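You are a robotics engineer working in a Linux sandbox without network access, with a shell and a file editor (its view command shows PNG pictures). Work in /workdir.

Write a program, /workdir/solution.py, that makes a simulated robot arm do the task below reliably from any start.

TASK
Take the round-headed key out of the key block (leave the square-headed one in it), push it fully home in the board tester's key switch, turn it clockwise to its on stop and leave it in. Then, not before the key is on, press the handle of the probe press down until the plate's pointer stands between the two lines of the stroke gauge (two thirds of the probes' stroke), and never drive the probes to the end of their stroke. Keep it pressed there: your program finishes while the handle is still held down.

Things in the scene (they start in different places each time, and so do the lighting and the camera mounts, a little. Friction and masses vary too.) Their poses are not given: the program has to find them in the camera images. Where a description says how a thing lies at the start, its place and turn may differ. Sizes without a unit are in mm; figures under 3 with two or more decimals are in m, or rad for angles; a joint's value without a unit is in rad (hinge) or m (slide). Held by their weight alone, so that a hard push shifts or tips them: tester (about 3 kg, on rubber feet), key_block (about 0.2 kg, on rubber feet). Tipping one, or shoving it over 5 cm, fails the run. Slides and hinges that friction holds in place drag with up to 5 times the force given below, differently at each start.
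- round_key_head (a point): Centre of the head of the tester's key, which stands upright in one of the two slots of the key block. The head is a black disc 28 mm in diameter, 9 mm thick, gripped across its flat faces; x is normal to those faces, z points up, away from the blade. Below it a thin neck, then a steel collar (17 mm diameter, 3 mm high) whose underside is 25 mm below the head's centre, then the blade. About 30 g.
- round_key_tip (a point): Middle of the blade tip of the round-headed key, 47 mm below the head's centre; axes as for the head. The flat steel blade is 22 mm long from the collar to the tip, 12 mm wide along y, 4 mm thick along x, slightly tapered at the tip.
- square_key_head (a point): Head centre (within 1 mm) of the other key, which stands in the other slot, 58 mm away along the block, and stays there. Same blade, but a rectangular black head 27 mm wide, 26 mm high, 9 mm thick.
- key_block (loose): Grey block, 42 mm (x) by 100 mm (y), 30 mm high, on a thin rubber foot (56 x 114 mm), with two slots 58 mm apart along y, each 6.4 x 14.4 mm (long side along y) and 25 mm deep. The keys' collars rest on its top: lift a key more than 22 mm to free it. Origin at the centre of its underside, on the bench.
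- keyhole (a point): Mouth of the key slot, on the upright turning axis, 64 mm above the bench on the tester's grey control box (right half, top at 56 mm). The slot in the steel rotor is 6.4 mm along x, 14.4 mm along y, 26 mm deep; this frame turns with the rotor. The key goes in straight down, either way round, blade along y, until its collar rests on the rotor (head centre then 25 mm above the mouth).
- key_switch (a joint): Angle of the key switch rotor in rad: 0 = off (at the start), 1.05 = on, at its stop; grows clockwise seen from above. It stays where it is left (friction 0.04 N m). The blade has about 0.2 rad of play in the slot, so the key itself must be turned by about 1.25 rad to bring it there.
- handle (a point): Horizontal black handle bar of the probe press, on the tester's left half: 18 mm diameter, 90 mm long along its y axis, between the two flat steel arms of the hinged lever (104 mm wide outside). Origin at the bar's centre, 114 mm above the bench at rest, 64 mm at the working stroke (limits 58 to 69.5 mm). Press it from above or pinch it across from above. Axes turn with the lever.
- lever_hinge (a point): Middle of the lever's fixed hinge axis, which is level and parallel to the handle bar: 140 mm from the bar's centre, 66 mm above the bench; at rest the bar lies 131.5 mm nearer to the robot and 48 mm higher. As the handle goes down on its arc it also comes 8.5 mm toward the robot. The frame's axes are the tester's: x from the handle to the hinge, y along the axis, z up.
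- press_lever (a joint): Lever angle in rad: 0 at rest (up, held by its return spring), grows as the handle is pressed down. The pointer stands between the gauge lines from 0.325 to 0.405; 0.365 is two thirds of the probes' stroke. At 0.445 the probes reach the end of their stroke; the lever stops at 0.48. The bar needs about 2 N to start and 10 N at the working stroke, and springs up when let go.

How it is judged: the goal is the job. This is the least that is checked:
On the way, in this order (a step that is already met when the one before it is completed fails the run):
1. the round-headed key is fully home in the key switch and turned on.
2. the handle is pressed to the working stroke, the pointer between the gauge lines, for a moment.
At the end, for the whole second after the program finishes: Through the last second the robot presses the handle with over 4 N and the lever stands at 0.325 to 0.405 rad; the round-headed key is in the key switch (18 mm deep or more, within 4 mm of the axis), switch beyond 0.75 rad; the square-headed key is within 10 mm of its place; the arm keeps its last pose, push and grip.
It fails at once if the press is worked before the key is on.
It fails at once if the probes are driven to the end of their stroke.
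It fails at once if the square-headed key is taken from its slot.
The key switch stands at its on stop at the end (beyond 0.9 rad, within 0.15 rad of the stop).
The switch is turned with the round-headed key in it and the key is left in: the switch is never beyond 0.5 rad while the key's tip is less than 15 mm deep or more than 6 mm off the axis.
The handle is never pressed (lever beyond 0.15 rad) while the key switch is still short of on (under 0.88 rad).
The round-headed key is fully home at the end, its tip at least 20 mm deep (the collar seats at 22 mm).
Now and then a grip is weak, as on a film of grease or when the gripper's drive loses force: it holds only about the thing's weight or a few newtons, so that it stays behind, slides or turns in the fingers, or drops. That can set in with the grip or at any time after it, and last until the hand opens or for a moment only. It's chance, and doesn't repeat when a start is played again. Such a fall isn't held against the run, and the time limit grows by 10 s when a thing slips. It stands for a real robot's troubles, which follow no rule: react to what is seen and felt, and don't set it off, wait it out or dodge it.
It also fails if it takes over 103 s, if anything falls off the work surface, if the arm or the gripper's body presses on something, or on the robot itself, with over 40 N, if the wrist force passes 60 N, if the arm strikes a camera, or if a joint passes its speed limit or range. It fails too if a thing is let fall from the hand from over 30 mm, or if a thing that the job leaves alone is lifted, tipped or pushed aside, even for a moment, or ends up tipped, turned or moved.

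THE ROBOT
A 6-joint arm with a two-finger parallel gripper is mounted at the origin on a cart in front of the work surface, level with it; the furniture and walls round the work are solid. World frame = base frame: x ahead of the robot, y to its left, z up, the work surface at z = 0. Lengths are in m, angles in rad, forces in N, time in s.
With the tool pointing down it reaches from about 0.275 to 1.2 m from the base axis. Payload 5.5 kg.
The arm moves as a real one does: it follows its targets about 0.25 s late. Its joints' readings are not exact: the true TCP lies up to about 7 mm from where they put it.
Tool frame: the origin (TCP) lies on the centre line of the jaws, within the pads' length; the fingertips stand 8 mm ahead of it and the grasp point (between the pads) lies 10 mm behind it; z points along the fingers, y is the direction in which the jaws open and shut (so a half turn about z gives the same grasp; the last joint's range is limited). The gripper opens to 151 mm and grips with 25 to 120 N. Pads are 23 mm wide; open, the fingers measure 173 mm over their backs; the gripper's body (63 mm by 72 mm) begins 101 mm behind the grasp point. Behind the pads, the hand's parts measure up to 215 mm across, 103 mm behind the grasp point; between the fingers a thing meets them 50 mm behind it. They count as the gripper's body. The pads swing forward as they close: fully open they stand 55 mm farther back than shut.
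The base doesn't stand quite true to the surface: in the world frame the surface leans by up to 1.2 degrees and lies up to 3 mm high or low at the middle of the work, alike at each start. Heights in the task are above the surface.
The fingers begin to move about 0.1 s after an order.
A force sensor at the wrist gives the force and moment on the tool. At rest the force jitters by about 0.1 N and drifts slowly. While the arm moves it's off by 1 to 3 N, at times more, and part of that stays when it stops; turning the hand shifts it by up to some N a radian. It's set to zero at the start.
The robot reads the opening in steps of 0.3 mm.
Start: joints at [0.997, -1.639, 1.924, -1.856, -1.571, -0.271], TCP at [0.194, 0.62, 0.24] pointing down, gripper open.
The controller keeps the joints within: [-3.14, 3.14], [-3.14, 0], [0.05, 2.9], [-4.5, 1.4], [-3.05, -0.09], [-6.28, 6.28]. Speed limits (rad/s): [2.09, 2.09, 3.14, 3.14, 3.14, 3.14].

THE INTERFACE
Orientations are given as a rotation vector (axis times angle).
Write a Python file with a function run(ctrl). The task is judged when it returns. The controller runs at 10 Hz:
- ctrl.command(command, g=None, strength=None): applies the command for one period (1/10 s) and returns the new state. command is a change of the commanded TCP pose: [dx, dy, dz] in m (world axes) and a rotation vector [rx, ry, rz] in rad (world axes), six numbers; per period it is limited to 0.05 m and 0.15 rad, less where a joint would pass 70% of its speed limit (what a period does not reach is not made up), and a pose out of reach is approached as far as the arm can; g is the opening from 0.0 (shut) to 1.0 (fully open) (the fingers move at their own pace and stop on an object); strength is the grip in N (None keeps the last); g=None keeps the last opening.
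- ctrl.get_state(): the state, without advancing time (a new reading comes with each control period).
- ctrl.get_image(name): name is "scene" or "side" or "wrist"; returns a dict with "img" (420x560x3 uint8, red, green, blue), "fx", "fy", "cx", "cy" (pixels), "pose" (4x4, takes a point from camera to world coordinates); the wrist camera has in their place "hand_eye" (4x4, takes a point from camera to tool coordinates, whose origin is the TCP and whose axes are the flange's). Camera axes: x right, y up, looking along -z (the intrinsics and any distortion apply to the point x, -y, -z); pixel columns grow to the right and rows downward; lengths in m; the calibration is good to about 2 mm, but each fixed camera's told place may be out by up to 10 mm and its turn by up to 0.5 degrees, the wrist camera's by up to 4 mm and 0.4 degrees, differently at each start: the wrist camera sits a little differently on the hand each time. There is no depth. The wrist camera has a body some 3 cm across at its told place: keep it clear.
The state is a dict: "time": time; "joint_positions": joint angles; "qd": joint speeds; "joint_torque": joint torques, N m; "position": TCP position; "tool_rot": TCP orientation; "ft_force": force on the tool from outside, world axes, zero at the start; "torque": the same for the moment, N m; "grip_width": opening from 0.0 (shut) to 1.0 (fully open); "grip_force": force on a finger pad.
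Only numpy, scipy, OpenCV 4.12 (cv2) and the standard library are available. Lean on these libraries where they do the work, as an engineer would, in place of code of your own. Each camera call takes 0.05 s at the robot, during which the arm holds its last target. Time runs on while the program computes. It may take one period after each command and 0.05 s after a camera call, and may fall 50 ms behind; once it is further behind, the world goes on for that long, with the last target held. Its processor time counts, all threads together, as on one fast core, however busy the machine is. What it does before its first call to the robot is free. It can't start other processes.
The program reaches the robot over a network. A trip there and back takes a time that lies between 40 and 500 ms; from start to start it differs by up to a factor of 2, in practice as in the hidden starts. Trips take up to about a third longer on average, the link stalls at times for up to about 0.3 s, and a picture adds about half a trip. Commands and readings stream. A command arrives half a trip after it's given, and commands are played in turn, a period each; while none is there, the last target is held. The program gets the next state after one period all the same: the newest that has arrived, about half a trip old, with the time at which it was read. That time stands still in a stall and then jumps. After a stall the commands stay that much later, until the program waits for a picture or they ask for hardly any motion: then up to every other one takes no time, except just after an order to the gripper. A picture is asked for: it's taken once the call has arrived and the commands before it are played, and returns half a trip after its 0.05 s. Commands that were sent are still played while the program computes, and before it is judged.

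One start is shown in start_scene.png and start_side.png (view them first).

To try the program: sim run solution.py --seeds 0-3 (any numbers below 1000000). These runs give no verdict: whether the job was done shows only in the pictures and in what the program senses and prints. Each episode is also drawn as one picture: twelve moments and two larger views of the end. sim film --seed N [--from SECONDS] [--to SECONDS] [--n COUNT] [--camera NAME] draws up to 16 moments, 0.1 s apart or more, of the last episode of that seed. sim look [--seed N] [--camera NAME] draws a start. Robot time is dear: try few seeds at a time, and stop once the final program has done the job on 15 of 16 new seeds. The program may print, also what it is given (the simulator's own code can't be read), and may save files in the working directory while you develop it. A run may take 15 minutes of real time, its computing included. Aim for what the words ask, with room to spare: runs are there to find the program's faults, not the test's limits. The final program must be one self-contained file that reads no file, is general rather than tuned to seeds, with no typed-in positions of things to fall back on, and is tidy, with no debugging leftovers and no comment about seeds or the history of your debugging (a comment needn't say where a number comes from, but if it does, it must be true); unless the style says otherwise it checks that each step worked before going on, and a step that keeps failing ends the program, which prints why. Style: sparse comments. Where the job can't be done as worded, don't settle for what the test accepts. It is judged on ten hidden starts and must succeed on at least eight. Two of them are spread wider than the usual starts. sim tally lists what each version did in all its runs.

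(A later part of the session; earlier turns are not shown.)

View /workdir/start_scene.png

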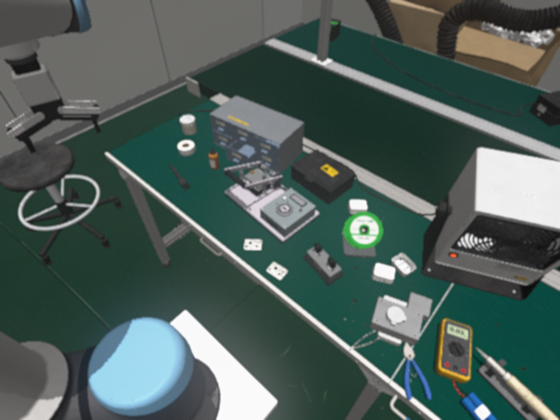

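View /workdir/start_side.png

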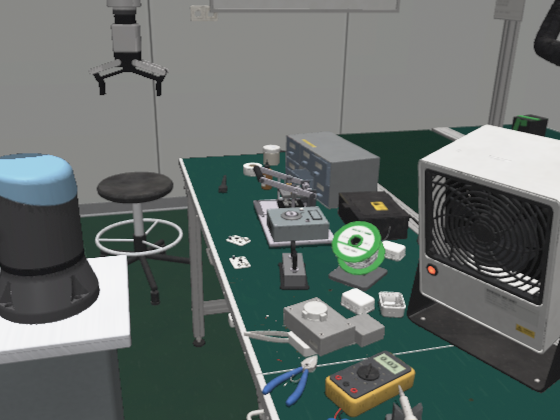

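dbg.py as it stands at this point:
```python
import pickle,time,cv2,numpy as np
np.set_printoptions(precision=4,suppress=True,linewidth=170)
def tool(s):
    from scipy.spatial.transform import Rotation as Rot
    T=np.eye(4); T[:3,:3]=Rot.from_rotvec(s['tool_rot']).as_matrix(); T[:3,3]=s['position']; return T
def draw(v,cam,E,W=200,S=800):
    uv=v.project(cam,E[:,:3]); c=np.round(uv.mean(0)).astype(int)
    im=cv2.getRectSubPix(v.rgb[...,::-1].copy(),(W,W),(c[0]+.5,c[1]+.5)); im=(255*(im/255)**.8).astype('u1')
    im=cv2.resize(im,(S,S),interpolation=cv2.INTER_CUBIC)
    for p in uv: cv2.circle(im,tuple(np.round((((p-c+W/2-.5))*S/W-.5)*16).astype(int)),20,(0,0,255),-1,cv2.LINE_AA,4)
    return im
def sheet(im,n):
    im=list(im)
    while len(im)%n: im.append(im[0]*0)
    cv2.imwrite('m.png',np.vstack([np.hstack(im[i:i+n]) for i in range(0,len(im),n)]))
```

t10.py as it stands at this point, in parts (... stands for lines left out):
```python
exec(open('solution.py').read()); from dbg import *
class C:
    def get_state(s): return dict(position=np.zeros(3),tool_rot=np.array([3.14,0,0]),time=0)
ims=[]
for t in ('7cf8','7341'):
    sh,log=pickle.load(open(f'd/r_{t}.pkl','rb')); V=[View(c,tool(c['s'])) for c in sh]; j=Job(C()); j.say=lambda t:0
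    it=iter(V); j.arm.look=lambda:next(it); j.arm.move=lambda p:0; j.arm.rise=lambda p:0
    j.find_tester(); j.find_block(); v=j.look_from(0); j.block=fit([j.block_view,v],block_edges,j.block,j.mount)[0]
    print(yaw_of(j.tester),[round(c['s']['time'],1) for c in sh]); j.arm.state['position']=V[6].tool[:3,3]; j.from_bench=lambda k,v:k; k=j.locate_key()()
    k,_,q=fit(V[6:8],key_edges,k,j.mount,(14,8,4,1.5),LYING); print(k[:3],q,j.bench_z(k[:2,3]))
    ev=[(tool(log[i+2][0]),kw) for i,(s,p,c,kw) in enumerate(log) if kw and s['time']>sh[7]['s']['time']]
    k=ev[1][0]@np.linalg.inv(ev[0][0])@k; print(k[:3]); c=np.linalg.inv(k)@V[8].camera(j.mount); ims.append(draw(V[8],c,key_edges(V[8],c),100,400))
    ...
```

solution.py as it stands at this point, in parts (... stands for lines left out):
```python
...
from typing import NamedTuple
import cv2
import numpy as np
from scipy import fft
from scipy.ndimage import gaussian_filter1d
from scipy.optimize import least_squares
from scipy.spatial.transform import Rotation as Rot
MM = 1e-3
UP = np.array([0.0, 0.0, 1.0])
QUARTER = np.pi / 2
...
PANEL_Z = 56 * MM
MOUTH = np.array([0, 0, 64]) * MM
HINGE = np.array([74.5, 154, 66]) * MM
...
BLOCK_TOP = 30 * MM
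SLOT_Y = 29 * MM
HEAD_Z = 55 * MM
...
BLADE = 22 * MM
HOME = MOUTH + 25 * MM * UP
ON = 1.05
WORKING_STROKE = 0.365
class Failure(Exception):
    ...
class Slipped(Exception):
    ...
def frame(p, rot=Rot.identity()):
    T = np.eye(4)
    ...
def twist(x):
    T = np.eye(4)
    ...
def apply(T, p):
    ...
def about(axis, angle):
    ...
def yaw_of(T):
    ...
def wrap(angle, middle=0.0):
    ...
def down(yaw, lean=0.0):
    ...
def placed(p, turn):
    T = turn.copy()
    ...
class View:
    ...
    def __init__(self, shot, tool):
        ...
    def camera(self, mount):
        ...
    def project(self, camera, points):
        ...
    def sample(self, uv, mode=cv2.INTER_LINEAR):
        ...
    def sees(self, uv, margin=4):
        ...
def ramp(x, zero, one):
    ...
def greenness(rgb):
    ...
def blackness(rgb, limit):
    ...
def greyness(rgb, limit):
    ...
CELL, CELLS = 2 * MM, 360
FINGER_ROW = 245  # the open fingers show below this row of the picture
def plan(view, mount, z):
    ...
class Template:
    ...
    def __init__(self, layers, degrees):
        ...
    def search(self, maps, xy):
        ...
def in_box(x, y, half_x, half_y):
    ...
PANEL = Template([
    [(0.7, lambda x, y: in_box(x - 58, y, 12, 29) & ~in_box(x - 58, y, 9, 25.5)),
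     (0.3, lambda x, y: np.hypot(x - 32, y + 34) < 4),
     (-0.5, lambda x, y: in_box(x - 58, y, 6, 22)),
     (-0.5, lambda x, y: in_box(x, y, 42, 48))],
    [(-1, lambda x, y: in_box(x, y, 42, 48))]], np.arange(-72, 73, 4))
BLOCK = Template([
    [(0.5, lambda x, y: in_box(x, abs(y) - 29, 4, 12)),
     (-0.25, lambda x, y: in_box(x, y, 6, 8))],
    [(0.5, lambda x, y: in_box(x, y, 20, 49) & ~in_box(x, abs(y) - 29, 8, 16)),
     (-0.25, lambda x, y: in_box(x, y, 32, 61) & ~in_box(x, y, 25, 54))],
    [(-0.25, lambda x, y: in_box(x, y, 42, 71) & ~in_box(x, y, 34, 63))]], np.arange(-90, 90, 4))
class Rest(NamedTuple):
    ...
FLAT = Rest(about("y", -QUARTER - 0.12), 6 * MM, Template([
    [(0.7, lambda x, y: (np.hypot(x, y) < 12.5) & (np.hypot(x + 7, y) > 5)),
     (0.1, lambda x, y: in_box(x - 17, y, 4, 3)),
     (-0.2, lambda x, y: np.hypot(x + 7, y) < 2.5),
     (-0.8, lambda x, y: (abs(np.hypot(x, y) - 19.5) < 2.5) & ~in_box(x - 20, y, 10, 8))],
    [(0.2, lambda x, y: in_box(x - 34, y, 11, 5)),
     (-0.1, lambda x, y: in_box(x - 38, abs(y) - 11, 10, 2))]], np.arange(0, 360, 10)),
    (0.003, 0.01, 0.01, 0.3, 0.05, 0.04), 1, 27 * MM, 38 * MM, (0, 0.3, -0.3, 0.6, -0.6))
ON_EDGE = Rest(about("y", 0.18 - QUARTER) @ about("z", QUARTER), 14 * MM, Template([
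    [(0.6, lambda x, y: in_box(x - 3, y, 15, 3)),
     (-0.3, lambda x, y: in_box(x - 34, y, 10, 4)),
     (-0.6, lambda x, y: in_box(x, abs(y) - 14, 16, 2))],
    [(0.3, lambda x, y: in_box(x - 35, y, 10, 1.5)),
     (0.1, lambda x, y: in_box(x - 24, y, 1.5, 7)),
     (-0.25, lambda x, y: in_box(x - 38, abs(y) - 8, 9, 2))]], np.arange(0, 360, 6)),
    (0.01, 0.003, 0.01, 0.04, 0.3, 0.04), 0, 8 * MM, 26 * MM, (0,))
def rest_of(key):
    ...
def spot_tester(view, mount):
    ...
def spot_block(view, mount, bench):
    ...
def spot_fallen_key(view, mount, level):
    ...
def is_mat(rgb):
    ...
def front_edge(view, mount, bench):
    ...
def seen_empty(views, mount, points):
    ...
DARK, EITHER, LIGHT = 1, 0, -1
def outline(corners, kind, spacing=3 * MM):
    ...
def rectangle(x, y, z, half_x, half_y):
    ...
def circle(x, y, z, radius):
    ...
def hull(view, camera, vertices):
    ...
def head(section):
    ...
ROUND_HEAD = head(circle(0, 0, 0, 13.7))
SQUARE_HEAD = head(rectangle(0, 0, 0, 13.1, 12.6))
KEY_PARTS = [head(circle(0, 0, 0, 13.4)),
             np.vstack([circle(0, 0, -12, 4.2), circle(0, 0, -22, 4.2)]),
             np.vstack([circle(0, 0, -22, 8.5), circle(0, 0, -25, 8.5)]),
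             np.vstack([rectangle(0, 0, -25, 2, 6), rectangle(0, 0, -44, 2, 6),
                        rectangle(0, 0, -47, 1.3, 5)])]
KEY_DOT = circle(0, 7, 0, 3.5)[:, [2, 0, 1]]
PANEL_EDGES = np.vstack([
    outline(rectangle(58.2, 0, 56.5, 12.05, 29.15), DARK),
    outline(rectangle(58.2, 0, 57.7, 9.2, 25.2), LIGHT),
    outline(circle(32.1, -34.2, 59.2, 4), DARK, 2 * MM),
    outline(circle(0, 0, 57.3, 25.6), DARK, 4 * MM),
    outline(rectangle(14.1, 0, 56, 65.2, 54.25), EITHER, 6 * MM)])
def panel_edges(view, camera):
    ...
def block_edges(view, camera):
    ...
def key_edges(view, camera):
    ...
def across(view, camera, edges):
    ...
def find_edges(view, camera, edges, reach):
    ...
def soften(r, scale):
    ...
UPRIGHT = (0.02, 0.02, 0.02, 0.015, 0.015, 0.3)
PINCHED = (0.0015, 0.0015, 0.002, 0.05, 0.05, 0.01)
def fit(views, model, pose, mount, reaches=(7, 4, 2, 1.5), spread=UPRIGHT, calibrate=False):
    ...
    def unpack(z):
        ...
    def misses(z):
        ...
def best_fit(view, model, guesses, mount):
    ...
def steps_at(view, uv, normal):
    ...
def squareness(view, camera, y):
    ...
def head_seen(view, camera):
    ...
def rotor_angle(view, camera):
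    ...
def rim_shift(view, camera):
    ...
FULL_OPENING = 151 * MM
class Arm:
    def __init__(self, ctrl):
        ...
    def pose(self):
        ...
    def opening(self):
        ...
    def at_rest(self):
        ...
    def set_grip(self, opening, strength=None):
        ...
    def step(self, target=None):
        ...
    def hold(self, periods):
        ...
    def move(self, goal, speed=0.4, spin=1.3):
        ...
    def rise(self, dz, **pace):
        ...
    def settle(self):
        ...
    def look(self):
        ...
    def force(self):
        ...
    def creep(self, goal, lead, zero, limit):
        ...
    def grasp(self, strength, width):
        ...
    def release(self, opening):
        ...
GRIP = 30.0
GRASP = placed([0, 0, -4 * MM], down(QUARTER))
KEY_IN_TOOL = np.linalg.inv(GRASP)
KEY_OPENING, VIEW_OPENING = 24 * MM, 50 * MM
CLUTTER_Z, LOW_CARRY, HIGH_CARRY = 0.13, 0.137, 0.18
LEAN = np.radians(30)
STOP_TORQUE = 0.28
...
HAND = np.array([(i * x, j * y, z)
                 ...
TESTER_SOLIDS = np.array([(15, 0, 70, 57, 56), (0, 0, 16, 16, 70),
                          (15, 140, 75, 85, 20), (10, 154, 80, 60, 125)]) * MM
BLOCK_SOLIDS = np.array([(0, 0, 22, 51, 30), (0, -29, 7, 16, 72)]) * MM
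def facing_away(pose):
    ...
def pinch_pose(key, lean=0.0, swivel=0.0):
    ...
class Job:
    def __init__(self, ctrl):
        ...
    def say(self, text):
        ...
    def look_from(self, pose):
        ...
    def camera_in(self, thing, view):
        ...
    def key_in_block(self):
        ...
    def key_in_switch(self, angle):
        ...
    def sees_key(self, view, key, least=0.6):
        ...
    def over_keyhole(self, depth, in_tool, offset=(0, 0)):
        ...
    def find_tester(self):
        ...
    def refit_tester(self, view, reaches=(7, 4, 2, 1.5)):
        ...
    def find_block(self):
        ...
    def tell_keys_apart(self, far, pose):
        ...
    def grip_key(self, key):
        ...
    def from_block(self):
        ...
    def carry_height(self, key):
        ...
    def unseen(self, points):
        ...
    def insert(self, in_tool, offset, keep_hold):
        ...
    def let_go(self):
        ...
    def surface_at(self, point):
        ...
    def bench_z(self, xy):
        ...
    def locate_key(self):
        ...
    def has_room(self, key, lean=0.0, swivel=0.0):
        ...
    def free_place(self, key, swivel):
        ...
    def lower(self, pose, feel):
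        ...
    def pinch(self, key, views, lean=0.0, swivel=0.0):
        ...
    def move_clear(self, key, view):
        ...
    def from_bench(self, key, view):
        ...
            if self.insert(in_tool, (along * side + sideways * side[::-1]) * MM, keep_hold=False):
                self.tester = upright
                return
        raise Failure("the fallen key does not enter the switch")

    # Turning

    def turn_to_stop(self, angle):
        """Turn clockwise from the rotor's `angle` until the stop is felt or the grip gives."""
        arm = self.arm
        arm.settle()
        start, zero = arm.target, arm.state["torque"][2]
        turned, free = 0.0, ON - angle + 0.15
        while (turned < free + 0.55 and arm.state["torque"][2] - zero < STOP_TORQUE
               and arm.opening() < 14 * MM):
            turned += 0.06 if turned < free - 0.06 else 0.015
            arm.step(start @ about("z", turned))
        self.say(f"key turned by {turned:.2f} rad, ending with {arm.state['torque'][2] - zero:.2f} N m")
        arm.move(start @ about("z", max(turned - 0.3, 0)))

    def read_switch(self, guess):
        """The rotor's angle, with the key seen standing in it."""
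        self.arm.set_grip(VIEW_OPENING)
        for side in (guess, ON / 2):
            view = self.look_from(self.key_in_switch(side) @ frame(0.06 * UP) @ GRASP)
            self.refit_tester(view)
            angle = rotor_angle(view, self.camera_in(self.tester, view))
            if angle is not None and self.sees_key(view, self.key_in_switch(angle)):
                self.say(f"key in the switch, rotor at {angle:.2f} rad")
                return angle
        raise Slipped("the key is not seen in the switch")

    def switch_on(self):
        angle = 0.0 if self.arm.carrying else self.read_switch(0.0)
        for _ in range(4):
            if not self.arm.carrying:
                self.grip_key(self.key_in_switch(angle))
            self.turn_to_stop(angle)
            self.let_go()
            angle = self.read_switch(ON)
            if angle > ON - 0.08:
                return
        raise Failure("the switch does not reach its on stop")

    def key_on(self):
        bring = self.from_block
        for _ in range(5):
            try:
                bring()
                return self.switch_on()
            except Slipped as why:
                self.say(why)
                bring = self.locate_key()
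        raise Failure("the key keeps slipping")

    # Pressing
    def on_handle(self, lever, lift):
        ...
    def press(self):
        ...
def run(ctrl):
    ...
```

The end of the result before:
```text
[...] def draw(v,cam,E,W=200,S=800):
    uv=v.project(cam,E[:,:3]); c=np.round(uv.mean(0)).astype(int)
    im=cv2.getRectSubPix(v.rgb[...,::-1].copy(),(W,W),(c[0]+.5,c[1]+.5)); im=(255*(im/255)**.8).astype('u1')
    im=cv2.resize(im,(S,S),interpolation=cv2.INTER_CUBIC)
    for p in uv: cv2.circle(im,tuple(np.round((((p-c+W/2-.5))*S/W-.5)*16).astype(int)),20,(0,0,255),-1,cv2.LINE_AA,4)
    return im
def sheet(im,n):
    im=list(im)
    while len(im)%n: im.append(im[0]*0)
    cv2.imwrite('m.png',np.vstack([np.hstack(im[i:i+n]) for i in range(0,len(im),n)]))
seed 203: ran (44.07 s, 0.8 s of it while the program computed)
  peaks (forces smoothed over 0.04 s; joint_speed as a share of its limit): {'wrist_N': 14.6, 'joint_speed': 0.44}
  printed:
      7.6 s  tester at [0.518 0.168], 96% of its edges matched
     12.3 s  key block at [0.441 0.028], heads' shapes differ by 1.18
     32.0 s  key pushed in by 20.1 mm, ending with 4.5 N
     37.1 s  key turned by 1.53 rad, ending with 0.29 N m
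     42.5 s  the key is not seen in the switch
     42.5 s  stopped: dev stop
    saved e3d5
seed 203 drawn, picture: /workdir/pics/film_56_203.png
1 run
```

```bash
cd /workdir && cat > t10.py <<'E'
exec(open('solution.py').read()); from dbg import *
import sys
class C:
    def get_state(s): return dict(position=np.zeros(3),tool_rot=np.array([3.14,0,0]),time=0)
t=sys.argv[1]
sh=pickle.load(open(f'd/r_{t}.pkl','rb'))[0]; V=[View(c,tool(c['s'])) for c in sh]; j=Job(C()); j.say=lambda t:0
it=iter(V); j.arm.look=lambda:next(it); j.arm.move=lambda p:0
j.find_tester(); ims=[]
for v in V[-2:]:
    j.refit_tester(v); a=rotor_angle(v,j.camera_in(j.tester,v)); 
    print(a,[round(head_seen(v,j.camera_in(j.key_in_switch(1.05)@about('z',p),v)),2) for p in np.linspace(-.3,.3,7)])
    cam=j.camera_in(j.key_in_switch(1.1),v); E=outline(hull(v,cam,ROUND_HEAD),EITHER,1.5*MM)
    uv,n=across(v,cam,E); print(v.sample((uv-2.5*n)[None])[0][:,0].round(),v.sample((uv+2.5*n)[None])[0][:,0].round())
    ims.append(draw(v,cam,E,120,600))
sheet(ims,2)
E
python3 t10.py e3d5
```

View /workdir/m.png

```text
None [np.float32(0.7), np.float32(0.86), np.float32(1.0), np.float32(1.0), np.float32(0.81), np.float32(0.63), np.float32(0.49)]
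[58. 58. 60. 62. 66. 66. 65. 65. 67. 66. 66. 66. 66. 67. 67. 59. 58. 60. 59. 60. 60. 60. 60. 58. 58. 59. 57. 57. 58. 57. 58. 57. 61. 59. 64. 57. 58. 58. 58. 64. 70. 81.
 69. 64. 59. 58. 58. 57. 58. 56. 57. 56. 57. 57. 75. 85. 91. 94. 89. 64. 56. 56. 56. 56. 56. 55. 59. 60. 61.] [178. 178. 170. 168. 170. 168. 170. 178. 178. 178. 180. 179. 166. 150. 150. 152. 157. 160. 129. 110. 125. 129. 140. 137. 143. 146. 146. 147. 146. 147. 146. 137. 133.
 135. 146. 148. 141. 142. 150. 142. 226. 221. 218. 208. 179. 172. 215. 227. 229. 223. 211. 200. 225. 229. 229. 227. 228. 229. 157. 107. 112. 144. 161. 159. 156. 153.
 152. 155. 163.]
None [np.float32(0.69), np.float32(0.86), np.float32(1.0), np.float32(1.0), np.float32(0.82), np.float32(0.62), np.float32(0.49)]
[59. 61. 62. 62. 66. 64. 65. 67. 68. 67. 67. 66. 66. 67. 67. 59. 59. 59. 60. 61. 62. 60. 60. 58. 58. 58. 58. 58. 57. 58. 57. 55. 60. 57. 62. 57. 57. 58. 58. 63. 66. 73.
 62. 61. 59. 59. 58. 57. 56. 56. 56. 57. 57. 56. 74. 85. 91. 93. 94. 63. 56. 57. 56. 56. 57. 57. 63. 63. 64.] [178. 178. 173. 170. 171. 170. 172. 178. 178. 179. 180. 179. 168. 152. 151. 152. 157. 160. 134. 110. 123. 123. 137. 135. 143. 146. 146. 147. 147. 146. 144. 137. 132.
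 133. 143. 148. 142. 141. 147. 145. 224. 220. 216. 201. 171. 173. 216. 228. 229. 220. 208. 196. 222. 229. 229. 228. 229. 229. 157. 106. 112. 145. 162. 159. 155. 153.
 152. 156. 163.]
```

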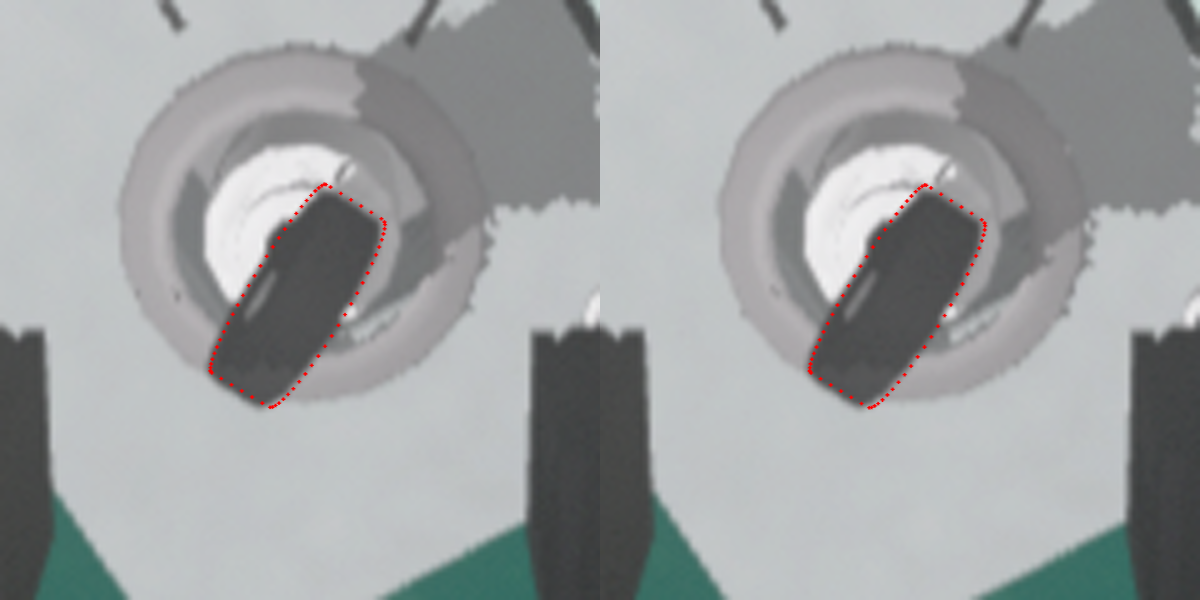

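```bash
cd /workdir && cat > t11.py <<'E'
exec(open('solution.py').read()); from dbg import *
import sys,glob
class C:
    def get_state(s): return dict(position=np.zeros(3),tool_rot=np.array([3.14,0,0]),time=0)
def head_edges(view,camera): return outline(hull(view,camera,ROUND_HEAD),DARK,1.5*MM)
for f in sorted(glob.glob('d/r_*.pkl')):
    sh,log=pickle.load(open(f,'rb')); sh=[c for c in sh if 'hand_eye' in c]
    V=[View(c,tool(c['s'])) for c in sh]; j=Job(C()); j.say=lambda t:0
    keep=[v for v,c in zip(V,sh) if np.abs(c['s']['qd']).max()<0.01]
    it=iter(keep); j.arm.look=lambda:next(it); j.arm.move=lambda p:0
    try: j.find_tester()
    except Exception as e: print(f,'skip'); continue
    for v,c in zip(V,sh):
        p=(np.linalg.inv(j.tester)@v.tool)[:3,3]
        if np.hypot(*p[:2])<0.005 and 0.14<p[2]<0.15 and c['s']['grip_width']>0.25:
            j.refit_tester(v); a=rotor_angle(v,j.camera_in(j.tester,v))
            t0=time.process_time(); A=np.arange(-.3,1.55,.05); ev=np.array([head_seen(v,j.camera_in(j.key_in_switch(x),v)) for x in A]); t1=time.process_time()
            m=A[ev>ev.max()-0.05].mean()
            k,_,mt=fit([v],head_edges,j.key_in_switch(m),j.mount,(4,2,1.5),(0.001,0.001,0.001,0.03,0.03,0.2)); k=np.linalg.inv(j.tester)@k
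            print(f[4:8],'mark',None if a is None else round(a,2),'ev %.2f head %.2f fit %.2f (%.2f)'%(ev.max(),m,-yaw_of(k),mt),((k[:3,3]-HOME)*1e3).round(1),round(t1-t0,2))
E
python3 t11.py
```

```text
2707 mark 0.0 ev 1.00 head -0.00 fit 0.01 (0.93) [ 0.  -0.7  0.2] 0.2
2707 mark 1.06 ev 1.00 head 1.15 fit 1.16 (0.96) [-0.  -0.1  0.2] 0.11
296c mark 1.04 ev 1.00 head 1.20 fit 1.21 (1.00) [-0.6 -0.2  0.4] 0.11
3a7b mark 1.04 ev 1.00 head 1.20 fit 1.22 (0.96) [-0.3 -0.2  0.4] 0.1
59a9 mark 1.04 ev 1.00 head 1.17 fit 1.18 (0.93) [-0.5 -0.3  0.8] 0.11
6026 mark -0.02 ev 1.00 head -0.08 fit -0.07 (0.94) [-0.8 -0.8 -0.1] 0.1
6026 mark 1.06 ev 0.99 head 1.22 fit 1.24 (0.88) [-0.7 -0.3  0.2] 0.11
62ed mark 1.06 ev 1.00 head 1.20 fit 1.20 (0.99) [-0.4 -0.2  0.2] 0.1
70cc mark 1.06 ev 1.00 head 1.17 fit 1.17 (0.97) [-0.4 -0.3  0.3] 0.1
70cc mark 1.06 ev 1.00 head 1.17 fit 1.18 (0.97) [-0.2 -0.3  0.3] 0.1
7341 mark 1.04 ev 1.00 head 1.20 fit 1.20 (1.00) [-0.4 -0.3  0.3] 0.11
768f mark 1.04 ev 1.00 head 1.25 fit 1.22 (0.96) [-0.2 -0.3  0.1] 0.11
78ea mark 1.06 ev 0.99 head 1.17 fit 1.19 (0.97) [-0.1 -0.4  0.1] 0.11
7eaf mark 1.04 ev 1.00 head 1.22 fit 1.22 (0.99) [-0.1 -0.3 -0. ] 0.11
8530 mark 1.06 ev 1.00 head 1.20 fit 1.18 (0.97) [-0.3 -0.5  0. ] 0.11
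9c47 mark -0.02 ev 0.98 head 0.10 fit 0.10 (0.97) [ 0.1 -0.3  0.3] 0.1
9c47 mark -0.02 ev 0.99 head 0.10 fit 0.10 (0.91) [ 0.1 -0.4  0.2] 0.11
9c47 mark 1.04 ev 0.99 head 1.22 fit 1.24 (0.97) [-0.4 -0.3 -0. ] 0.11
9c47 mark 1.08 ev 0.99 head 1.22 fit 1.24 (0.97) [-0.4 -0.3  0.1] 0.11
9de6 mark 1.02 ev 1.00 head 1.17 fit 1.18 (0.96) [-0.7 -0.4  0.8] 0.1
ab38 mark 1.06 ev 1.00 head 1.15 fit 1.15 (0.99) [-0.3 -0.3  0.2] 0.11
ba9f mark 0.0 ev 1.00 head 0.02 fit -0.01 (0.97) [-0.1 -0.7  0.1] 0.11
ba9f mark 1.04 ev 1.00 head 1.17 fit 1.21 (0.97) [-0.1 -0.2  0.1] 0.11
c71b mark 0.0 ev 1.00 head -0.00 fit -0.01 (0.99) [ 0.  -0.7  0.4] 0.12
c71b mark 1.04 ev 1.00 head 1.22 fit 1.23 (0.94) [-0.6 -0.6  0.1] 0.12
d1c5 mark 1.02 ev 0.99 head 1.20 fit 1.20 (0.94) [-0.2  0.1  0.8] 0.1
d4c9 mark 1.06 ev 1.00 head 1.17 fit 1.17 (0.97) [-0.4 -0.2  0.6] 0.11
da39 mark 0.0 ev 1.00 head -0.03 fit -0.03 (0.96) [-0.  -0.8  0.3] 0.11
da39 mark 1.04 ev 1.00 head 1.15 fit 1.18 (0.97) [-0.7 -0.3  0.4] 0.11
e03d mark 1.06 ev 1.00 head 1.15 fit 1.17 (0.93) [-0.1 -0.2  0. ] 0.1
e3d5 mark None ev 0.99 head 1.12 fit 1.12 (0.92) [-0.2  0.2  1.8] 0.11
e3d5 mark None ev 1.00 head 1.07 fit 1.12 (0.94) [-0.6 -0.2 -0.4] 0.11
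e3d5 mark None ev 1.00 head 1.10 fit 1.12 (0.96) [-0.5 -0.2 -0.4] 0.11
e801 mark 1.06 ev 1.00 head 1.22 fit 1.23 (1.00) [-0.1 -0.1 -0.1] 0.12
```

```bash
cd /workdir && python3 - <<'E'
s=open('job.py').read()
def rep(a,b):
    global s
    assert s.count(a)==1,a
    s=s.replace(a,b)
a=s.index('    def turn_to_stop'); b=s.index('    def key_on')
s=s[:a]+'''    def turn_to_stop(self, angle):
        """Turn the key clockwise from `angle`; True if the stop is felt before the grip gives."""
        arm = self.arm
        arm.settle()
        start, zero = arm.target, arm.state["torque"][2]
        turned, torque, free = 0.0, 0.0, ON - angle + 0.15
        while turned < free + 0.65 and torque < STOP_TORQUE and arm.opening() < 14 * MM:
            turned += 0.06 if turned < free - 0.06 else 0.015
            arm.step(start @ about("z", turned))
            torque = arm.state["torque"][2] - zero
        self.say(f"key turned by {turned:.2f} rad, ending with {torque:.2f} N m")
        arm.move(start @ about("z", max(turned - 0.3, 0)))
        return torque >= STOP_TORQUE

    def read_switch(self, guess):
        """The angle of the key standing in the switch, and whether the rotor's mark shows on."""
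        self.arm.set_grip(VIEW_OPENING)
        angles = np.arange(-0.3, 1.45, 0.05)
        for side in (guess, ON / 2):
            view = self.look_from(self.key_in_switch(side) @ frame(0.06 * UP) @ GRASP)
            self.refit_tester(view)
            seen = np.array([head_seen(view, self.camera_in(self.key_in_switch(a), view)) for a in angles])
            if seen.max() > 0.7:
                angle = np.median(angles[seen > seen.max() - 0.05])
                mark = rotor_angle(view, self.camera_in(self.tester, view))
                rotor = "hidden" if mark is None else f"at {mark:.2f} rad"
                self.say(f"key in the switch at {angle:.2f} rad, rotor mark {rotor}")
                return angle, mark is not None and abs(mark - ON) < 0.08 and abs(mark - angle) < 0.3
        raise Slipped("the key is not seen in the switch")

    def switch_on(self):
        angle = 0.0 if self.arm.carrying else self.read_switch(0.0)[0]
        for _ in range(4):
            if not self.arm.carrying:
                self.grip_key(self.key_in_switch(angle))
            stop_felt = self.turn_to_stop(angle)
            self.let_go()
            angle, marked_on = self.read_switch(ON)
            # Glare can hide the mark.
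            if marked_on or (stop_felt and angle > ON - 0.02):
                return
        raise Failure("the switch does not reach its on stop")

'''+s[b:]
open('job.py','w').write(s)
E
cat vis.py arm.py job.py > solution.py; awk 'length>110{print NR": "length}' solution.py
cat > t12.py <<'E'
exec(open('solution.py').read()); from dbg import *
import sys,glob
class C:
    def get_state(s): return dict(position=np.zeros(3),tool_rot=np.array([3.14,0,0]),time=0)
A=np.arange(-0.3,1.45,.05)
for f in sorted(glob.glob('d/r_*.pkl')):
    sh,log=pickle.load(open(f,'rb')); sh=[c for c in sh if 'hand_eye' in c and np.abs(c['s']['qd']).max()<0.01]
    V=[View(c,tool(c['s'])) for c in sh]; j=Job(C()); out=[]; j.say=lambda t:out.append(t.split(', ')[-1])
    it=iter(V); j.arm.look=lambda:next(it); j.arm.move=lambda p:0
    try:
        j.find_tester(); e=[max(head_seen(v,j.camera_in(j.key_in_switch(x),v)) for x in A) for v in j.views[-2:]]
        j.find_block(); v=next(it); p,_,m=fit([j.block_view,v],block_edges,j.block,j.mount); j.block=p
        k=max(head_seen(v,j.camera_in(j.key_in_block()@about('z',x),v)) for x in np.linspace(-.3,.3,7))
        r=[round(fit([j.tester_view,v],panel_edges,j.tester,j.mount)[2],2) for v in it if np.hypot(*(np.linalg.inv(j.tester)@v.tool)[:2,3])<0.005]
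        print(f[4:8],'empty',np.round(e,2),'block %.2f key %.2f'%(m,k),'refit',np.array(r),out)
    except Exception as e: print(f,'skip',repr(e))
E
python3 t12.py
```

```text
0faf empty [0.37 0.57] block 0.86 key 0.94 refit [] ['97% of its edges matched', "heads' shapes differ by 1.21"]
2707 empty [0.4  0.58] block 0.77 key 1.00 refit [0.76 0.85] ['87% of its edges matched', "heads' shapes differ by 0.88"]
296c empty [0.08 0.24] block 0.88 key 1.00 refit [0.8  0.94] ['97% of its edges matched', "heads' shapes differ by 1.10"]
3566 empty [0.29 0.56] block 0.90 key 1.00 refit [] ['90% of its edges matched', "heads' shapes differ by 0.97"]
3a7b empty [0.11 0.03] block 0.90 key 1.00 refit [0.77 0.88] ['97% of its edges matched', "heads' shapes differ by 1.07"]
4b36 empty [0.36 0.57] block 0.86 key 0.94 refit [0.98 0.99] ['97% of its edges matched', "heads' shapes differ by 0.90"]
50fb empty [0.35 0.54] block 0.89 key 0.99 refit [] ['91% of its edges matched', "heads' shapes differ by 0.97"]
59a9 empty [0.35 0.52] block 0.92 key 1.00 refit [0.81 0.91] ['98% of its edges matched', "heads' shapes differ by 1.19"]
6026 empty [0.32 0.55] block 0.90 key 0.98 refit [0.16 0.85 0.94] ['93% of its edges matched', "heads' shapes differ by 1.23"]
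62ed empty [0.27 0.35] block 0.88 key 1.00 refit [0.79 0.93] ['95% of its edges matched', "heads' shapes differ by 1.06"]
70cc empty [0.3  0.42] block 0.93 key 1.00 refit [0.72 0.88] ['98% of its edges matched', "heads' shapes differ by 1.08"]
7341 empty [0.1  0.09] block 0.90 key 0.99 refit [0.75 0.82] ['83% of its edges matched', "heads' shapes differ by 0.99"]
768f empty [0.38 0.66] block 0.88 key 1.00 refit [0.79 0.91] ['98% of its edges matched', "heads' shapes differ by 1.23"]
78ea empty [0.4  0.58] block 0.87 key 1.00 refit [0.75 0.92] ['98% of its edges matched', "heads' shapes differ by 1.29"]
7cf8 empty [0.35 0.41] block 0.94 key 1.00 refit [] ['93% of its edges matched', "heads' shapes differ by 1.12"]
7eaf empty [0.39 0.41] block 0.92 key 1.00 refit [0.79 0.9 ] ['91% of its edges matched', "heads' shapes differ by 1.17"]
8530 empty [0.1  0.06] block 0.86 key 0.99 refit [0.72 0.81] ['83% of its edges matched', "heads' shapes differ by 1.02"]
9c47 empty [0.42 0.6 ] block 0.89 key 1.00 refit [0.85 0.94] ['96% of its edges matched', "heads' shapes differ by 1.33"]
9de6 empty [0.24 0.42] block 0.92 key 1.00 refit [0.79 0.94] ['93% of its edges matched', "heads' shapes differ by 1.06"]
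aa02 empty [0.26 0.25] block 0.91 key 1.00 refit [0.83 0.77 0.74 0.72 0.8  0.93] ['97% of its edges matched', "heads' shapes differ by 1.22"]
ab38 empty [0.34 0.55] block 0.93 key 0.98 refit [0.79 0.89] ['99% of its edges matched', "heads' shapes differ by 1.29"]
ba9f empty [0.29 0.33] block 0.90 key 1.00 refit [0.83 0.93] ['97% of its edges matched', "heads' shapes differ by 1.08"]
bb3e empty [0.58 0.6 ] block 0.93 key 0.99 refit [0.71 0.7  0.7  0.71 0.7  0.73 0.71] ['99% of its edges matched', "heads' shapes differ by 0.62"]
c71b empty [0.42 0.67] block 0.88 key 0.99 refit [0.8  0.85 0.93] ['99% of its edges matched', "heads' shapes differ by 1.05"]
d1c5 empty [0.32 0.44] block 0.89 key 0.91 refit [0.79 0.89] ['100% of its edges matched', "heads' shapes differ by 0.83"]
d4c9 empty [0.34 0.55] block 0.95 key 1.00 refit [0.79 0.94] ['99% of its edges matched', "heads' shapes differ by 1.08"]
da39 empty [0.21 0.38] block 0.85 key 0.99 refit [0.78 0.96 0.83 0.91] ['95% of its edges matched', "heads' shapes differ by 1.34"]
da5a empty [0.4  0.56] block 0.92 key 1.00 refit [] ['98% of its edges matched', "heads' shapes differ by 1.02"]
db79 empty [0.15 0.3 ] block 0.85 key 1.00 refit [0.98] ['91% of its edges matched', "heads' shapes differ by 0.95"]
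e03d empty [0.29 0.33] block 0.91 key 1.00 refit [0.79 0.94] ['98% of its edges matched', "heads' shapes differ by 1.14"]
e3d5 empty [0.27 0.13] block 0.92 key 1.00 refit [0.76 0.93 0.9 ] ['96% of its edges matched', "heads' shapes differ by 1.18"]
e801 empty [0.3  0.47] block 0.93 key 1.00 refit [0.72 0.91] ['93% of its edges matched', "heads' shapes differ by 1.30"]
fe94 empty [0.27 0.44] block 0.94 key 1.00 refit [] ['95% of its edges matched', "heads' shapes differ by 1.17"]
```

```bash
cd /workdir && sed -i 's/if seen.max() > 0.7:/if seen.max() > 0.82:/' job.py && cat vis.py arm.py job.py > solution.py && sim run solution.py --seeds 203,300-302
```

```text
seed 203: ran (49.91 s, 0.97 s of it while the program computed)
  peaks (forces smoothed over 0.04 s; joint_speed as a share of its limit): {'wrist_N': 15.43, 'joint_speed': 0.44}
  printed:
      7.7 s  tester at [0.518 0.168], 96% of its edges matched
     12.4 s  key block at [0.441 0.028], heads' shapes differ by 1.14
     32.0 s  key pushed in by 20.1 mm, ending with 5.1 N
     37.2 s  key turned by 1.54 rad, ending with 0.32 N m
     40.2 s  key in the switch at 1.12 rad, rotor mark hidden
     48.3 s  handle held 50.5 mm down with 9.8 N
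seed 300: ran (49.63 s, 1.08 s of it while the program computed)
  peaks (forces smoothed over 0.04 s; joint_speed as a share of its limit): {'wrist_N': 13.39, 'joint_speed': 0.44}
  printed:
      7.5 s  tester at [0.427 0.261], 97% of its edges matched
     12.2 s  key block at [ 0.461 -0.092], heads' shapes differ by 1.24
     31.7 s  key pushed in by 20.2 mm, ending with 4.0 N
     36.7 s  key turned by 1.51 rad, ending with 0.29 N m
     39.5 s  key in the switch at 1.27 rad, rotor mark at 1.06 rad
     48.1 s  handle held 50.7 mm down with 9.7 N
seed 301: ran (84.63 s, 5.53 s of it while the program computed)
  peaks (forces smoothed over 0.04 s; joint_speed as a share of its limit): {'wrist_N': 15.22, 'joint_speed': 0.41}
  printed:
      7.9 s  tester at [0.447 0.165], 95% of its edges matched
     12.6 s  key block at [0.511 0.006], heads' shapes differ by 0.95
     33.8 s  key pushed in by 20.1 mm, ending with 5.2 N
     38.9 s  key turned by 1.54 rad, ending with 0.29 N m
     43.9 s  the key is not seen in the switch
     52.6 s  the key is not seen in the switch
     61.4 s  the key is not seen in the switch
     70.0 s  the key is not seen in the switch
     78.4 s  the key is not seen in the switch
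     83.2 s  stopped: the key keeps slipping
seed 302: ran (51.69 s, 1.07 s of it while the program computed)
  peaks (forces smoothed over 0.04 s; joint_speed as a share of its limit): {'wrist_N': 17.49, 'joint_speed': 0.41}
  printed:
      7.8 s  tester at [0.428 0.199], 97% of its edges matched
     12.6 s  key block at [ 0.477 -0.045], heads' shapes differ by 1.34
     33.3 s  key pushed in by 20.3 mm, ending with 6.4 N
     38.5 s  key turned by 1.54 rad, ending with 0.29 N m
     41.5 s  key in the switch at 1.22 rad, rotor mark at 1.02 rad
     50.0 s  handle held 50.5 mm down with 9.5 N
seed 203 drawn, picture: /workdir/pics/film_60_203.png
seed 300 drawn, picture: /workdir/pics/film_60_300.png
seed 301 drawn, picture: /workdir/pics/film_60_301.png
seed 302 drawn, picture: /workdir/pics/film_60_302.png
4 run
```

```bash
cd /workdir && cat solution.py rec.py > x.py; cat >> x.py <<'E'

def _stop(j): raise Failure('dev stop')
Job.locate_key=_stop
E
sim run x.py --seeds 301 | tee o.txt; python3 t10.py $(grep saved o.txt | awk '{print $2}')
```

View /workdir/m.png

```text
seed 301: ran (45.55 s, 1.14 s of it while the program computed)
  peaks (forces smoothed over 0.04 s; joint_speed as a share of its limit): {'wrist_N': 15.89, 'joint_speed': 0.4}
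  printed:
      7.8 s  tester at [0.447 0.165], 94% of its edges matched
     12.5 s  key block at [0.511 0.006], heads' shapes differ by 0.90
     33.7 s  key pushed in by 20.3 mm, ending with 6.0 N
     39.0 s  key turned by 1.56 rad, ending with 0.31 N m
     44.0 s  the key is not seen in the switch
     44.0 s  stopped: dev stop
    saved 6d79
seed 301 drawn, picture: /workdir/pics/film_61_301.png
1 run
1.0200000000000014 [np.float32(0.2), np.float32(0.28), np.float32(0.23), np.float32(0.17), np.float32(0.15), np.float32(0.07), np.float32(0.05)]
[102. 102. 102. 102. 102. 102. 102. 102. 103. 111. 117. 115. 114. 111. 108. 106. 106. 104. 105. 105. 106. 107. 109. 110. 109. 110. 111. 111. 110. 111. 111. 111. 111.
 111. 118. 134. 146. 118. 112. 111. 112. 113. 149. 143. 135. 127. 119. 114. 115. 116. 115. 113. 113. 113. 111. 110. 110. 108. 107. 106. 106. 104. 104. 104. 103.] [112. 117. 124. 134. 134. 128. 127. 126. 124. 147. 163. 160. 151. 141. 132. 131. 134. 137. 146. 153. 117. 115. 139. 173. 157. 169. 178. 178. 172. 164. 163. 161. 160.
 175. 189. 198. 199. 193. 188. 186. 166. 191. 192. 201. 201. 199. 197. 187. 188. 199. 202. 202. 202. 201. 195. 172. 198. 153. 122. 135. 147. 133. 123. 117. 111.]
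1.0600000000000014 [np.float32(0.32), np.float32(0.35), np.float32(0.31), np.float32(0.24), np.float32(0.21), np.float32(0.16), np.float32(0.11)]
[101. 101. 102. 101. 102. 102. 106. 113. 115. 114. 109. 106. 106. 107. 106. 106. 106. 106. 106. 108. 108. 108. 106. 106. 105. 105. 107. 106. 107. 108. 108. 111. 121.
 116. 111. 110. 109. 109. 110. 137. 149. 135. 131. 129. 127. 119. 112. 111. 109. 108. 105. 106. 105. 106. 114. 120. 126. 125. 117. 105. 104. 102. 102. 102. 102. 102.
 102. 102. 101.] [129. 128. 129. 151. 157. 154. 168. 169. 168. 168. 169. 168. 151. 134. 134. 130. 135. 143. 150. 148. 143. 133. 144. 163. 175. 180. 177. 176. 177. 176. 175. 160. 156.
 158. 193. 198. 196. 194. 189. 150. 193. 185. 182. 174. 169. 182. 198. 203. 203. 199. 178. 161. 166. 184. 189. 153. 145. 142. 115. 110. 112. 113. 110. 109. 108. 109.
 111. 117. 121.]
```

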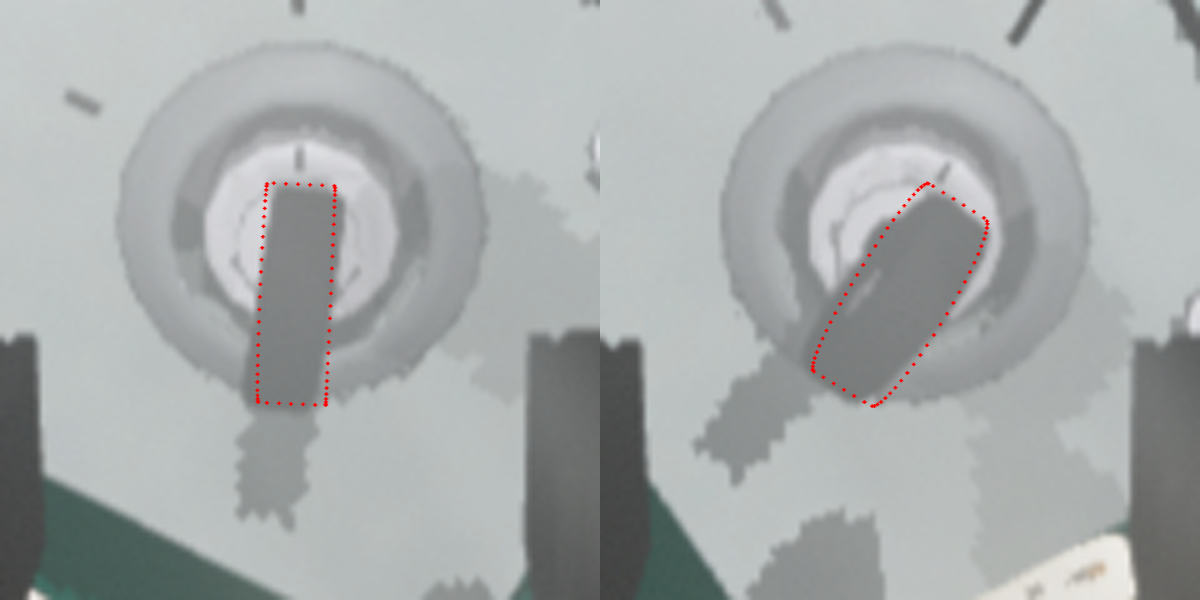

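```bash
cd /workdir && cat > t13.py <<'E'
exec(open('solution.py').read()); from dbg import *
import sys,glob
class C:
    def get_state(s): return dict(position=np.zeros(3),tool_rot=np.array([3.14,0,0]),time=0)
cases=[]
for f in sorted(glob.glob('d/r_*.pkl')):
    sh,log=pickle.load(open(f,'rb')); sh=[c for c in sh if 'hand_eye' in c and np.abs(c['s']['qd']).max()<0.01]
    V=[View(c,tool(c['s'])) for c in sh]; j=Job(C()); j.say=lambda t:0
    it=iter(V); j.arm.look=lambda:next(it); j.arm.move=lambda p:0
    j.find_tester()
    for v,n in zip(j.views[-3:],('far','near','near')): cases.append((f[4:8],'sw-empty-'+n,v,j.camera_in(j.key_in_switch(0),v)))
    j.find_block(); v=next(it); j.block=fit([j.block_view,v],block_edges,j.block,j.mount)[0]
    cases.append((f[4:8],'bl-key',v,j.camera_in(j.key_in_block(),v)))
    for v in it:
        c=sh[V.index(v)]; p=(np.linalg.inv(j.tester)@v.tool)[:3,3]
        if np.hypot(*p[:2])<0.005 and 0.14<p[2]<0.15 and c['s']['grip_width']>0.25:
            j.refit_tester(v); cases.append((f[4:8],'sw-key',v,j.camera_in(j.key_in_switch(0),v)))
        if abs(v.tool[2,3]-0.26)<0.003:
            cases.append((f[4:8],'bl-lost',v,j.camera_in(j.key_in_block(),v))); cases.append((f[4:8],'sw-lost',v,j.camera_in(j.key_in_switch(0),v)))
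pickle.dump([(a,b,v.__dict__,c) for a,b,v,c in cases],open('cases.pkl','wb'))
E
python3 t13.py
cat > t14.py <<'E'
exec(open('solution.py').read()); from dbg import *
import collections
def new(view,camera):
    uv, normal = across(view, camera, outline(hull(view, camera, ROUND_HEAD), EITHER, 1.5 * MM))
    if not view.sees(uv).all():
        return 0.0
    shifts = np.mgrid[-3:4:1.5, -3:4:1.5].reshape(2, -1).T[:, None]
    inside, outside = (view.sample(uv + shifts + side * normal) for side in (-2.5, 2.5))
    level = np.median(inside[..., 0], axis=1, keepdims=True) + 10
    even = ramp(abs(np.log((inside[..., 0] + 10) / level)), 0.3, 0.15) * (1 - greenness(inside))
    stands_out = np.maximum(ramp((outside[..., 0] + 10) / level, 1.05, 1.2), greenness(outside))
    return (even * stands_out).mean(axis=1).max()
R=collections.defaultdict(list)
for t,k,d,cam in pickle.load(open('cases.pkl','rb')):
    v=View.__new__(View); v.__dict__=d
    A=np.arange(-.3,1.45,.05) if k[:2]=='sw' else np.linspace(-.3,.3,7)
    R[k].append((t,*[max(f(v,about('z',a)@cam) for a in A) for f in (head_seen,new)]))
for k,r in R.items():
    print(k); print('  ',' '.join('%s:%.2f/%.2f'%x for x in sorted(r,key=lambda x:x[2])))
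E
python3 t14.py
```

```text
sw-empty-far
   3a7b:0.04/0.30 768f:0.48/0.32 7341:0.36/0.43 8530:0.35/0.43 78ea:0.48/0.45 9c47:0.47/0.45 da5a:0.21/0.47 62ed:0.02/0.47 296c:0.03/0.47 7eaf:0.05/0.48 c71b:0.36/0.48 da39:0.21/0.49 7cf8:0.08/0.51 d4c9:0.36/0.52 e801:0.24/0.53 6026:0.36/0.55 50fb:0.42/0.56 ab38:0.37/0.56 2707:0.30/0.56 59a9:0.35/0.57 ba9f:0.39/0.58 3566:0.41/0.58 bb3e:0.44/0.58 e03d:0.38/0.58 d1c5:0.24/0.61 70cc:0.27/0.64 db79:0.36/0.65 fe94:0.28/0.65 e3d5:0.27/0.67 6d79:0.12/0.67 9de6:0.21/0.69 aa02:0.18/0.70 4b36:0.17/0.73 0faf:0.17/0.73
sw-empty-near
   8530:0.10/0.28 7341:0.10/0.28 7341:0.09/0.30 8530:0.06/0.30 e03d:0.33/0.34 ba9f:0.33/0.34 3566:0.29/0.36 3a7b:0.03/0.38 e801:0.47/0.40 7eaf:0.41/0.40 db79:0.30/0.41 db79:0.15/0.41 aa02:0.26/0.42 7cf8:0.41/0.42 da5a:0.56/0.46 bb3e:0.60/0.46 aa02:0.25/0.47 6026:0.32/0.47 9c47:0.60/0.48 d1c5:0.32/0.48 fe94:0.27/0.48 7cf8:0.35/0.48 78ea:0.58/0.49 7eaf:0.39/0.49 3a7b:0.11/0.49 296c:0.08/0.50 d4c9:0.34/0.50 768f:0.38/0.50 da39:0.21/0.50 70cc:0.42/0.51 6026:0.55/0.51 c71b:0.67/0.51 6d79:0.00/0.51 fe94:0.44/0.52 2707:0.40/0.52 2707:0.58/0.52 296c:0.24/0.52 70cc:0.30/0.53 ab38:0.55/0.53 9de6:0.24/0.53 e801:0.30/0.53 d4c9:0.55/0.53 768f:0.66/0.54 ab38:0.34/0.55 59a9:0.35/0.55 3566:0.56/0.56 50fb:0.54/0.56 62ed:0.35/0.57 9de6:0.42/0.57 50fb:0.35/0.58 e3d5:0.27/0.58 da39:0.38/0.59 0faf:0.37/0.60 0faf:0.57/0.61 4b36:0.57/0.61 4b36:0.36/0.62 da5a:0.40/0.62 9c47:0.42/0.62 78ea:0.40/0.64 ba9f:0.29/0.64 6d79:0.00/0.65 62ed:0.27/0.65 e3d5:0.13/0.65 e03d:0.29/0.65 bb3e:0.58/0.66 c71b:0.42/0.67 59a9:0.52/0.68 d1c5:0.44/0.72
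bl-key
   78ea:1.00/0.61 4b36:0.94/0.63 9c47:1.00/0.65 0faf:0.94/0.67 62ed:1.00/0.69 2707:1.00/0.70 c71b:0.99/0.73 6d79:0.76/0.75 9de6:1.00/0.85 e801:1.00/0.86 7eaf:1.00/0.87 50fb:0.99/0.88 bb3e:0.99/0.89 7cf8:1.00/0.89 d4c9:1.00/0.90 768f:1.00/0.92 d1c5:0.91/0.92 59a9:1.00/0.93 3a7b:1.00/0.94 da5a:1.00/0.95 ab38:0.98/0.95 6026:0.98/0.96 e3d5:1.00/0.97 296c:1.00/0.97 3566:1.00/0.97 ba9f:1.00/0.97 db79:1.00/0.97 e03d:1.00/0.97 8530:0.99/0.98 da39:0.99/0.98 70cc:1.00/0.99 fe94:1.00/0.99 7341:0.99/0.99 aa02:1.00/1.00
bl-lost
   3566:0.00/0.00 4b36:0.00/0.00 da39:0.00/0.00 db79:0.00/0.00 db79:0.00/0.00 db79:0.00/0.00 db79:0.00/0.00 2707:0.00/0.00 7cf8:0.03/0.12 ba9f:0.32/0.25 4b36:0.17/0.34 4b36:0.20/0.35 50fb:0.33/0.43 db79:0.32/0.47 4b36:0.32/0.59 4b36:0.40/0.60 da5a:0.30/0.60 9de6:1.00/0.82 7341:0.99/0.88 d4c9:1.00/0.90 59a9:1.00/0.97 296c:1.00/1.00
sw-lost
   296c:0.00/0.00 4b36:0.00/0.00 4b36:0.00/0.00 50fb:0.00/0.00 59a9:0.00/0.00 7341:0.00/0.00 7cf8:0.00/0.00 9de6:0.00/0.00 d4c9:0.00/0.00 da5a:0.00/0.00 db79:0.00/0.00 db79:0.00/0.00 ba9f:0.32/0.32 4b36:0.09/0.39 db79:0.06/0.42 2707:0.28/0.45 3566:0.43/0.47 db79:0.19/0.47 db79:0.19/0.50 4b36:0.26/0.66 4b36:0.25/0.68 da39:0.99/0.95
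sw-key
   9c47:0.99/0.62 9c47:0.99/0.64 c71b:1.00/0.70 78ea:0.99/0.72 c71b:1.00/0.77 6026:0.99/0.77 ab38:1.00/0.78 9de6:1.00/0.79 d4c9:1.00/0.81 2707:1.00/0.81 6026:1.00/0.81 7eaf:1.00/0.83 62ed:1.00/0.84 e801:1.00/0.84 2707:1.00/0.88 ba9f:1.00/0.88 ba9f:1.00/0.89 3a7b:1.00/0.92 768f:1.00/0.92 d1c5:0.99/0.94 7341:1.00/0.94 e3d5:0.99/0.95 6d79:0.28/0.95 e3d5:1.00/0.95 6d79:0.37/0.96 70cc:1.00/0.96 da39:1.00/0.97 e03d:1.00/0.97 8530:1.00/0.98 da39:1.00/0.98 296c:1.00/0.99 59a9:1.00/1.00
```

```bash
cd /workdir && cat > t14.py <<'E'
exec(open('solution.py').read()); from dbg import *
import collections
def mk(gap,step,lo,hi,dark):
  def new(view,camera):
    uv, normal = across(view, camera, outline(hull(view, camera, ROUND_HEAD), EITHER, 1.5 * MM))
    if not view.sees(uv).all():
        return 0.0
    shifts = np.mgrid[-3:3.1:step, -3:3.1:step].reshape(2, -1).T[:, None]
    inside, outside = (view.sample(uv + shifts + side * normal) for side in (-gap, gap))
    e = np.maximum(ramp((outside[..., 0] + 5) / (inside[..., 0]+5), lo, hi), greenness(outside))*(1 - greenness(inside))
    if dark:
        patch=view.sample((uv.mean(0)+np.mgrid[-40:41:4,-40:41:4].reshape(2,-1).T)[None])[0,:,0]
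        e=e*ramp(inside[...,0]/np.percentile(patch,90),dark*1.1,dark*.9)
    return e.mean(axis=1).max()
  return new
cases=pickle.load(open('cases.pkl','rb'))
present={'9de6','7341','d4c9','59a9','296c'}
for par in [(2.5,1.5,1.05,1.2,0),(2,1,1.05,1.2,0),(1.5,1,1.05,1.2,0),(2,1,1.03,1.15,0),(2,1,1.1,1.3,0),(2.5,1.5,1.05,1.2,.7),(2,1,1.05,1.2,.7),(2,1,1.03,1.15,.7),(2,1,1.03,1.15,.8),(1.5,1,1.03,1.15,.7)]:
    f=mk(*par); R=collections.defaultdict(list)
    for t,k,d,cam in cases:
        v=View.__new__(View); v.__dict__=d
        A=np.arange(-.3,1.45,.05) if k[:2]=='sw' else np.linspace(-.3,.3,7)
        if k=='bl-lost' and t in present or k=='sw-lost' and t=='da39': k+='-key'
        R[k].append(max(f(v,about('z',a)@cam) for a in A))
    print(par,' '.join('%s %s'%(k,np.round(sorted(r)[:2] if 'key' in k else sorted(r)[-2:],2)) for k,r in sorted(R.items())))
E
python3 t14.py
```

```text
(2.5, 1.5, 1.05, 1.2, 0) bl-key [0.8  0.92] bl-lost [0.66 0.66] bl-lost-key [1. 1.] sw-empty-far [0.74 0.74] sw-empty-near [0.82 0.82] sw-key [0.97 0.98] sw-lost [0.7  0.72] sw-lost-key [1.]
(2, 1, 1.05, 1.2, 0) bl-key [0.8  0.91] bl-lost [0.62 0.66] bl-lost-key [1. 1.] sw-empty-far [0.72 0.72] sw-empty-near [0.8  0.83] sw-key [0.97 0.98] sw-lost [0.69 0.71] sw-lost-key [1.]
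(1.5, 1, 1.05, 1.2, 0) bl-key [0.79 0.9 ] bl-lost [0.55 0.62] bl-lost-key [1. 1.] sw-empty-far [0.7 0.7] sw-empty-near [0.75 0.77] sw-key [0.96 0.97] sw-lost [0.65 0.66] sw-lost-key [0.99]
(2, 1, 1.03, 1.15, 0) bl-key [0.81 0.91] bl-lost [0.64 0.68] bl-lost-key [1. 1.] sw-empty-far [0.75 0.78] sw-empty-near [0.83 0.86] sw-key [0.99 1.  ] sw-lost [0.73 0.74] sw-lost-key [1.]
(2, 1, 1.1, 1.3, 0) bl-key [0.79 0.91] bl-lost [0.59 0.61] bl-lost-key [1. 1.] sw-empty-far [0.66 0.66] sw-empty-near [0.73 0.78] sw-key [0.88 0.93] sw-lost [0.63 0.65] sw-lost-key [0.99]
(2.5, 1.5, 1.05, 1.2, 0.7) bl-key [0.77 0.92] bl-lost [0.5  0.52] bl-lost-key [0.98 1.  ] sw-empty-far [0.63 0.63] sw-empty-near [0.74 0.76] sw-key [0.96 0.98] sw-lost [0.49 0.53] sw-lost-key [1.]
(2, 1, 1.05, 1.2, 0.7) bl-key [0.77 0.91] bl-lost [0.46 0.51] bl-lost-key [1. 1.] sw-empty-far [0.61 0.61] sw-empty-near [0.75 0.75] sw-key [0.95 0.98] sw-lost [0.44 0.46] sw-lost-key [0.99]
(2, 1, 1.03, 1.15, 0.7) bl-key [0.77 0.91] bl-lost [0.46 0.51] bl-lost-key [1. 1.] sw-empty-far [0.63 0.63] sw-empty-near [0.75 0.76] sw-key [0.96 1.  ] sw-lost [0.5 0.5] sw-lost-key [1.]
(2, 1, 1.03, 1.15, 0.8) bl-key [0.79 0.91] bl-lost [0.56 0.59] bl-lost-key [1. 1.] sw-empty-far [0.68 0.68] sw-empty-near [0.82 0.82] sw-key [0.98 1.  ] sw-lost [0.57 0.63] sw-lost-key [1.]
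(1.5, 1, 1.03, 1.15, 0.7) bl-key [0.76 0.91] bl-lost [0.43 0.44] bl-lost-key [1. 1.] sw-empty-far [0.59 0.59] sw-empty-near [0.72 0.72] sw-key [0.93 0.95] sw-lost [0.46 0.48] sw-lost-key [0.99]
```

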